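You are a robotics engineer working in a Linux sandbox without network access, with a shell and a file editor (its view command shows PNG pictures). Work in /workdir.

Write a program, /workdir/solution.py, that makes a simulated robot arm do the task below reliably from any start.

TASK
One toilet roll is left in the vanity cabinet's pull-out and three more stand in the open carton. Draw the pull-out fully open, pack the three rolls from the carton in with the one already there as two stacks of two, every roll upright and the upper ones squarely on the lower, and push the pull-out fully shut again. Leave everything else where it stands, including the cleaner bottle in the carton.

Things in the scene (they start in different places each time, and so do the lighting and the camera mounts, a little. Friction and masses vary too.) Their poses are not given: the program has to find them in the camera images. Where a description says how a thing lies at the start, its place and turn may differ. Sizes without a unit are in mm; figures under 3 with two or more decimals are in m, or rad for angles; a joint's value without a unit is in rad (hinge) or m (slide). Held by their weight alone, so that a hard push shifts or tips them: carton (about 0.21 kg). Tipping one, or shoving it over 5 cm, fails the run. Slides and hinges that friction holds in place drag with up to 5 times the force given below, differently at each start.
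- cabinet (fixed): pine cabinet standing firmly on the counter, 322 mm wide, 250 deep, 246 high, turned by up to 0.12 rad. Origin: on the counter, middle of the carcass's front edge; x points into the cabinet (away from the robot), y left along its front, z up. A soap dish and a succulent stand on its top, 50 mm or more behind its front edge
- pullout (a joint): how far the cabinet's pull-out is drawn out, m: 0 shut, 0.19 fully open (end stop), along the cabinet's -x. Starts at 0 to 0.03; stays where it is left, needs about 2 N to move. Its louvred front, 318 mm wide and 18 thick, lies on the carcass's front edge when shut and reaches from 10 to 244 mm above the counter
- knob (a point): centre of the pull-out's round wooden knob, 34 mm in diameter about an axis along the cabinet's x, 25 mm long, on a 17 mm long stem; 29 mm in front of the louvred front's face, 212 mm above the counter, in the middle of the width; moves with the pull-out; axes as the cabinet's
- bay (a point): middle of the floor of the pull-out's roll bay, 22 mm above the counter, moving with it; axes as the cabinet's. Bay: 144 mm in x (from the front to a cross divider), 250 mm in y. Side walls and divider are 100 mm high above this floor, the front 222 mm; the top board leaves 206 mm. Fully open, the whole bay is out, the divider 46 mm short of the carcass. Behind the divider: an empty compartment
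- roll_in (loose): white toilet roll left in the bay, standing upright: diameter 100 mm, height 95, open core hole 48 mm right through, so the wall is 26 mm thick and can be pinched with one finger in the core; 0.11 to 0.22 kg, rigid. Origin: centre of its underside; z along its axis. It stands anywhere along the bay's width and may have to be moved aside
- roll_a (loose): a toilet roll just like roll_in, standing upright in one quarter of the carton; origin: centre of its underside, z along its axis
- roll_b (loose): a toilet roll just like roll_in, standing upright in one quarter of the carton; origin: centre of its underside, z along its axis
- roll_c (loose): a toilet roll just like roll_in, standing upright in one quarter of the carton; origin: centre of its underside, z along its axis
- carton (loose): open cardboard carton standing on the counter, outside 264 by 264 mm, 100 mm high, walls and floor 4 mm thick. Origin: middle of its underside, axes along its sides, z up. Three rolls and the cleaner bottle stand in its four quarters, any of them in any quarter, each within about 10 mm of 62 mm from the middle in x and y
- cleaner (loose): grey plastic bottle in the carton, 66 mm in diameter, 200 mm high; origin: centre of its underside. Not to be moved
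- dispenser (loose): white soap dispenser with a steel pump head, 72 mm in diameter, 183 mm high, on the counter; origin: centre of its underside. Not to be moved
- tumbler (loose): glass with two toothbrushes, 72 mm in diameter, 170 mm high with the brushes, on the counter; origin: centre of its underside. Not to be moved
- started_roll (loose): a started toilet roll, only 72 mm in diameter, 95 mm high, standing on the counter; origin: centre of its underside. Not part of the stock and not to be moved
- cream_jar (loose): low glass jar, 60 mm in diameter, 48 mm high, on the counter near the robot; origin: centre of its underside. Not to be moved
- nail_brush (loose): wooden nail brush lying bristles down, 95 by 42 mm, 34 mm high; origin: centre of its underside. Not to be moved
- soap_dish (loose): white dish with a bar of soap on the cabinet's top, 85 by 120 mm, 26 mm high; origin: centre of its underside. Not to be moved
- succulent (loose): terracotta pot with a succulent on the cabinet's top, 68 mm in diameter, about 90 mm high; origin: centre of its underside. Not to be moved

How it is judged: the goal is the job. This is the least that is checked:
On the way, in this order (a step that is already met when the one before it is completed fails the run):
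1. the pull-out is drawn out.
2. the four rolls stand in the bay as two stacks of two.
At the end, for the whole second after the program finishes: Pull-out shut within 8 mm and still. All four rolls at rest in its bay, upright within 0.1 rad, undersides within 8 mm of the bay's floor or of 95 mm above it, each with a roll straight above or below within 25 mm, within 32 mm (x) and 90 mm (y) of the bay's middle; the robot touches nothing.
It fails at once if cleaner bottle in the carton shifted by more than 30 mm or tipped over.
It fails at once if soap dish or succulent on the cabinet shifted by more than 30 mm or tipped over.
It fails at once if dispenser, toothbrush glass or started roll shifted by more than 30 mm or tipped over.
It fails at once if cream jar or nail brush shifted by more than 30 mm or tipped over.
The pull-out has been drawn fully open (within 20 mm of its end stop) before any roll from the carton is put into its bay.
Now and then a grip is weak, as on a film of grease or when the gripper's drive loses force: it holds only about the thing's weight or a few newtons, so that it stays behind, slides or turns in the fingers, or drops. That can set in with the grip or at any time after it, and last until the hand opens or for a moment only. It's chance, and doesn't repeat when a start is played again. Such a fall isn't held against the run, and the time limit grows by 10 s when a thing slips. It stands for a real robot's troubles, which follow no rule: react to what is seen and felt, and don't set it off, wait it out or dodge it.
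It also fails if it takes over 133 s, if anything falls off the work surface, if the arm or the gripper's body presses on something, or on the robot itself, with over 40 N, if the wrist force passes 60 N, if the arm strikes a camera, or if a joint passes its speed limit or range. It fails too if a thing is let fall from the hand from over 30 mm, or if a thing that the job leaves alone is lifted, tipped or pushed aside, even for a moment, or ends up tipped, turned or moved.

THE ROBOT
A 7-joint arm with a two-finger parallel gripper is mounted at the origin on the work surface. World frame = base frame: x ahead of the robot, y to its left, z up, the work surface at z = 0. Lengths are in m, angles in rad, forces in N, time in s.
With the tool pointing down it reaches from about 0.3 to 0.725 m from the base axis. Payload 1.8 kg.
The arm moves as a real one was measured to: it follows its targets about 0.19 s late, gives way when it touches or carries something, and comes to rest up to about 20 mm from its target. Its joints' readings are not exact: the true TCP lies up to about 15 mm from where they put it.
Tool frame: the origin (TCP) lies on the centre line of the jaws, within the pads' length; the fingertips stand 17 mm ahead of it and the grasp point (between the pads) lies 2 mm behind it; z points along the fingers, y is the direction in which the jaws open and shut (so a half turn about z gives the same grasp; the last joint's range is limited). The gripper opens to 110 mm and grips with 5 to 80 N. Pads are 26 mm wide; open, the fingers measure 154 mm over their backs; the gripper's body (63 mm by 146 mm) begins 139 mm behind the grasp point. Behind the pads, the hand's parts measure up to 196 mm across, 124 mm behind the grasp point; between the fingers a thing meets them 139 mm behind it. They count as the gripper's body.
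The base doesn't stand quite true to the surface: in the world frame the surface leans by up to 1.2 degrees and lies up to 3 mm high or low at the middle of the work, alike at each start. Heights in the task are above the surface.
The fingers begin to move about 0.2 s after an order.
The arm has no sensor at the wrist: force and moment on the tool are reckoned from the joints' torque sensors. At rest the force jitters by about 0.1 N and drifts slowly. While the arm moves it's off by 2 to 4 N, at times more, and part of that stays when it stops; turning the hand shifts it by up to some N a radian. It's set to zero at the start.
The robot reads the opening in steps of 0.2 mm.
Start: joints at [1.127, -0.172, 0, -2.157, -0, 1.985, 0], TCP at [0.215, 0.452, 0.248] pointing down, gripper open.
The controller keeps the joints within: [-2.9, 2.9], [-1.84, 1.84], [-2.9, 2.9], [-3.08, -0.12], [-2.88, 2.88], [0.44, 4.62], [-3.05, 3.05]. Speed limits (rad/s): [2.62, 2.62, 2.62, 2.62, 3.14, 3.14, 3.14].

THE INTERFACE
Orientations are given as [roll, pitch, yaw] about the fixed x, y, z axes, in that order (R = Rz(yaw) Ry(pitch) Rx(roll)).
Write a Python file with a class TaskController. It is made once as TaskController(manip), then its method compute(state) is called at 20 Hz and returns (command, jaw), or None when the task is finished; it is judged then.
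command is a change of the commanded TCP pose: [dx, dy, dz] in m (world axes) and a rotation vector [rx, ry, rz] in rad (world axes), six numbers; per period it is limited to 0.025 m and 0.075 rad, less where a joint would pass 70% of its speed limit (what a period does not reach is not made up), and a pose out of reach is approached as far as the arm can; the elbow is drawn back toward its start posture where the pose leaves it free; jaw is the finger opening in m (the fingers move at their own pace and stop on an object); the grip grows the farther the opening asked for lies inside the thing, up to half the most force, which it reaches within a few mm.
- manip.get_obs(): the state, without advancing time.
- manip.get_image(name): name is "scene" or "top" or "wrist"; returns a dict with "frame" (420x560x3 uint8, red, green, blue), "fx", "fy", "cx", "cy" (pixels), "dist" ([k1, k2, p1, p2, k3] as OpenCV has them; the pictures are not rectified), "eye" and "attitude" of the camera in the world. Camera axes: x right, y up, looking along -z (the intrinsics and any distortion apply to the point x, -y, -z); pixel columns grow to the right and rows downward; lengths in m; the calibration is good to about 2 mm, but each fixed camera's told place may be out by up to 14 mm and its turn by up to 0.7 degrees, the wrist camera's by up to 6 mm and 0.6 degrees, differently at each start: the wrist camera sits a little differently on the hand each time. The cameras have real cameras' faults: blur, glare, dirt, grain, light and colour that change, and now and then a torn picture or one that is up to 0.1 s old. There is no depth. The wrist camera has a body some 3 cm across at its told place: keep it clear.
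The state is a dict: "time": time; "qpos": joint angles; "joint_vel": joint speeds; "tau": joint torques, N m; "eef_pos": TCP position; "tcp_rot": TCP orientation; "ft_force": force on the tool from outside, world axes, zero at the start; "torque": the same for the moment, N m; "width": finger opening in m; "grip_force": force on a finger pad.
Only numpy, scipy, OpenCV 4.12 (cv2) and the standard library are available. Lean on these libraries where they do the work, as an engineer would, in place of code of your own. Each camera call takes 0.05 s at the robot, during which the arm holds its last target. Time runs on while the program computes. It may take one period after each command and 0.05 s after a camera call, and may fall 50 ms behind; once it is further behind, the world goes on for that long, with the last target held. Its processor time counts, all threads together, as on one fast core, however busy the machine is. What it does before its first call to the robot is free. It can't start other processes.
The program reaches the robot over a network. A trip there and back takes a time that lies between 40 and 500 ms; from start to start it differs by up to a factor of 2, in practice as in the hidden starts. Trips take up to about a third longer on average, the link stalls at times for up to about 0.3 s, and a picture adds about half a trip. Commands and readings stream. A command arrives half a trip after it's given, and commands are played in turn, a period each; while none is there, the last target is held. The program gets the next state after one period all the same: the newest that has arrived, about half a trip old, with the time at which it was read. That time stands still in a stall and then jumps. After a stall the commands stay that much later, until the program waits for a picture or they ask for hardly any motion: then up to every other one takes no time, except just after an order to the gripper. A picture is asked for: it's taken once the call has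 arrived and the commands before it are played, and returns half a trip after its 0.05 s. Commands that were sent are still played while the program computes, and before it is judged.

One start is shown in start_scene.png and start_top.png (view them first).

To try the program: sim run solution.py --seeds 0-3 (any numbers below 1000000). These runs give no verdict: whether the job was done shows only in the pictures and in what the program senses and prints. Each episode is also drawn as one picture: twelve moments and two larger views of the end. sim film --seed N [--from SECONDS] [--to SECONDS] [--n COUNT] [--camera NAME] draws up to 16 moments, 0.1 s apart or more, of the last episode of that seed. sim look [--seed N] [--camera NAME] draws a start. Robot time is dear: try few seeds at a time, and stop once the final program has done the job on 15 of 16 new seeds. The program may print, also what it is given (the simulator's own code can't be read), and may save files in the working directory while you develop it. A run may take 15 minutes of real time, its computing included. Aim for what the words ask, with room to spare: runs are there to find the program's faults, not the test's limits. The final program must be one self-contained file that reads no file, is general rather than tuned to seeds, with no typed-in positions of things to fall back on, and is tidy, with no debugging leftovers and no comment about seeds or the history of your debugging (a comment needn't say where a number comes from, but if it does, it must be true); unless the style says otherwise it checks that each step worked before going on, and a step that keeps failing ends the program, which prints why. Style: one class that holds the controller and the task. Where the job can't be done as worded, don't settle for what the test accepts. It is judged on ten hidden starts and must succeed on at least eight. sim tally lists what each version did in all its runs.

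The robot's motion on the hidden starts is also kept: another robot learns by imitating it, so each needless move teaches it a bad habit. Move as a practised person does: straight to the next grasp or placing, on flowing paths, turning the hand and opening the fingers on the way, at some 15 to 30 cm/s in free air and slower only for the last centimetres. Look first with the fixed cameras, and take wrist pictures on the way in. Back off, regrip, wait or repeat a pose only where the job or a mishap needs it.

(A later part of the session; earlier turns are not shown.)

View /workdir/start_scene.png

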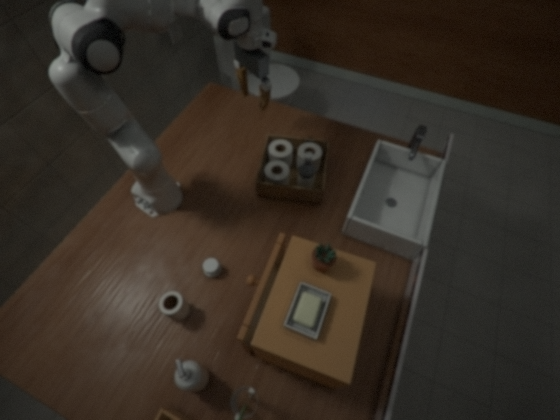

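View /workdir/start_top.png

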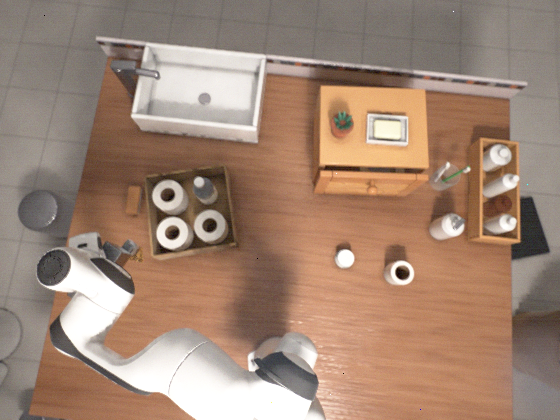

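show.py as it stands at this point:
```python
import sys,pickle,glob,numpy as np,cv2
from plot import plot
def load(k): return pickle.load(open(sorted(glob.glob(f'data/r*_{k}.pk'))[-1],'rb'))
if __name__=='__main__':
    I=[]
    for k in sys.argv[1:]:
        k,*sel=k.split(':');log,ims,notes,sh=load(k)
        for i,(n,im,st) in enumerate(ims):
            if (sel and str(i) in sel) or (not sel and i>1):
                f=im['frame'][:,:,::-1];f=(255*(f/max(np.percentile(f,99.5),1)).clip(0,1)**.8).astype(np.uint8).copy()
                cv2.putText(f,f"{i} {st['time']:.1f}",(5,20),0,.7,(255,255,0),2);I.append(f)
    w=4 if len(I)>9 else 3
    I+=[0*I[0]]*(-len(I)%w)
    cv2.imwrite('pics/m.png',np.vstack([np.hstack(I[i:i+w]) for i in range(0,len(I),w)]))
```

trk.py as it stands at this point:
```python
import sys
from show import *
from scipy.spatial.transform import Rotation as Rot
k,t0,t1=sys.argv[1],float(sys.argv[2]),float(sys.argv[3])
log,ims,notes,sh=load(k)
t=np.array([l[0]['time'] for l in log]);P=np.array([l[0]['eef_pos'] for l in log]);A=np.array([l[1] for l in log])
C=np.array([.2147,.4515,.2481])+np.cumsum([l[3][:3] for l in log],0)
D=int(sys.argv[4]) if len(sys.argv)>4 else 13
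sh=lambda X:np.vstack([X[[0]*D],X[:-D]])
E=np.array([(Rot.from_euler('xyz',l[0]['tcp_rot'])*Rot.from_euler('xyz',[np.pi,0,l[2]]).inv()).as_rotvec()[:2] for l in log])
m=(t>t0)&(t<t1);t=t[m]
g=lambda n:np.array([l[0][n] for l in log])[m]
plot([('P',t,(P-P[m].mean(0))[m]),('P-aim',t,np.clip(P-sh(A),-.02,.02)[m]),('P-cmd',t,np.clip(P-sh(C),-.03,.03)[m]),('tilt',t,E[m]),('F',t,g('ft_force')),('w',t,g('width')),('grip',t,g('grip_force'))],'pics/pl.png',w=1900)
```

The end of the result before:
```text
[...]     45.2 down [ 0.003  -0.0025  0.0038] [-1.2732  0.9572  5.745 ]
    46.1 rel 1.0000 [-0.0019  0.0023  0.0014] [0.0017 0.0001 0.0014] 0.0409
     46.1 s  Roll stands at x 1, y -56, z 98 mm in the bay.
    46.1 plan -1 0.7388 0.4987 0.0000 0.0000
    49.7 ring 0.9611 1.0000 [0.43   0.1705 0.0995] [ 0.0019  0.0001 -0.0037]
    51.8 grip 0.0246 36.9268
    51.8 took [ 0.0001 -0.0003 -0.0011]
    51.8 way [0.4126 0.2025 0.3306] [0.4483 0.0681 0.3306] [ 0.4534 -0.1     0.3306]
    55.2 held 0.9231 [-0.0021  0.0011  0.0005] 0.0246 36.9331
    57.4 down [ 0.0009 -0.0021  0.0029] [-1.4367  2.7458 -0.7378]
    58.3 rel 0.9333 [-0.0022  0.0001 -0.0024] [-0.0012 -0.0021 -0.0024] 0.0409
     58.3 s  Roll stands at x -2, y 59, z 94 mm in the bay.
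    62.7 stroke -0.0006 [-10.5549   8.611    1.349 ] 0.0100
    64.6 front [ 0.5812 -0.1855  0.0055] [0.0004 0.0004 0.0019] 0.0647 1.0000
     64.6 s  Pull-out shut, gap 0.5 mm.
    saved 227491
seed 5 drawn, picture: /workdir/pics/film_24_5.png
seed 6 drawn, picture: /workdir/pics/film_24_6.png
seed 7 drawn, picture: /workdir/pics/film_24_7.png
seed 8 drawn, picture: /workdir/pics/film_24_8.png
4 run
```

View /workdir/pics/film_24_7.png

```bash
cd /workdir; python3 show.py 208222; python3 trk.py 189409 1 60 12; sim tally
```

View /workdir/pics/m.png

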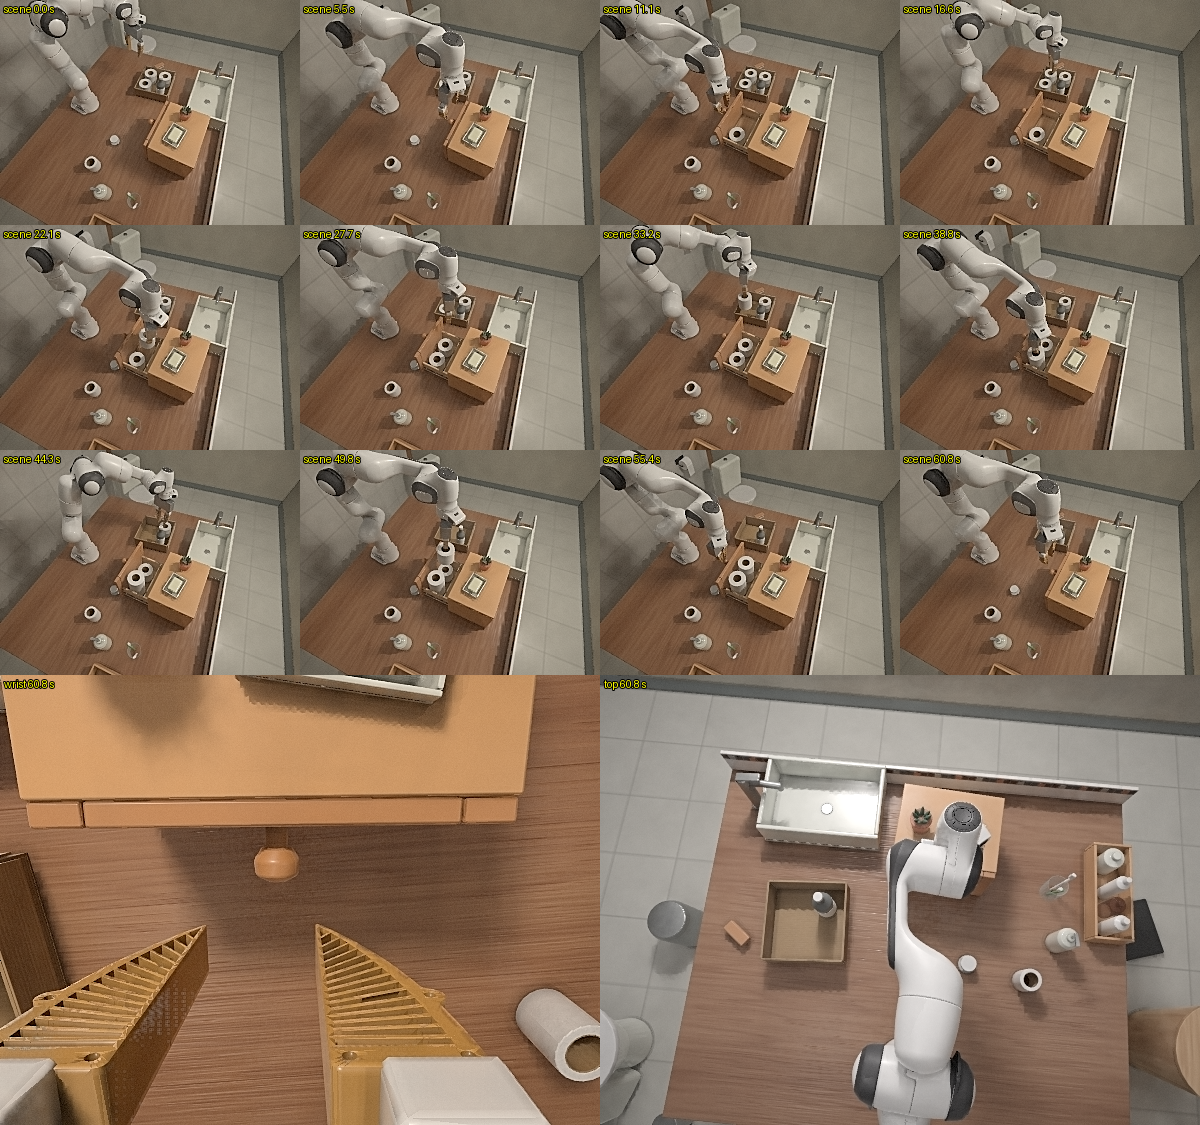

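```text
version 1, probe.py: 2 runs, on seeds 0-1; peak wrist force 0 N, highest fall 0 mm, largest shift of a thing to be left alone 0 mm
version 2, probe.py: 10 runs, on seeds 4-13; peak wrist force 0 N, highest fall 0 mm, largest shift of a thing to be left alone 0 mm
version 3, probe2.py: 2 runs, on seeds 0-1; peak wrist force 2 N, highest fall 0 mm, largest shift of a thing to be left alone 0 mm
version 4, dev.py: 2 runs, on seeds 0-1; peak wrist force 9 N, highest fall 0 mm, largest shift of a thing to be left alone 0 mm
version 5, dev.py: 4 runs, on seeds 1-4; peak wrist force 15 N, highest fall 0 mm, largest shift of a thing to be left alone 0 mm
version 6, dev.py: 4 runs, on seeds 5-8; peak wrist force 15 N, highest fall 0 mm, largest shift of a thing to be left alone 0 mm
The program as it stands hasn't run.
```

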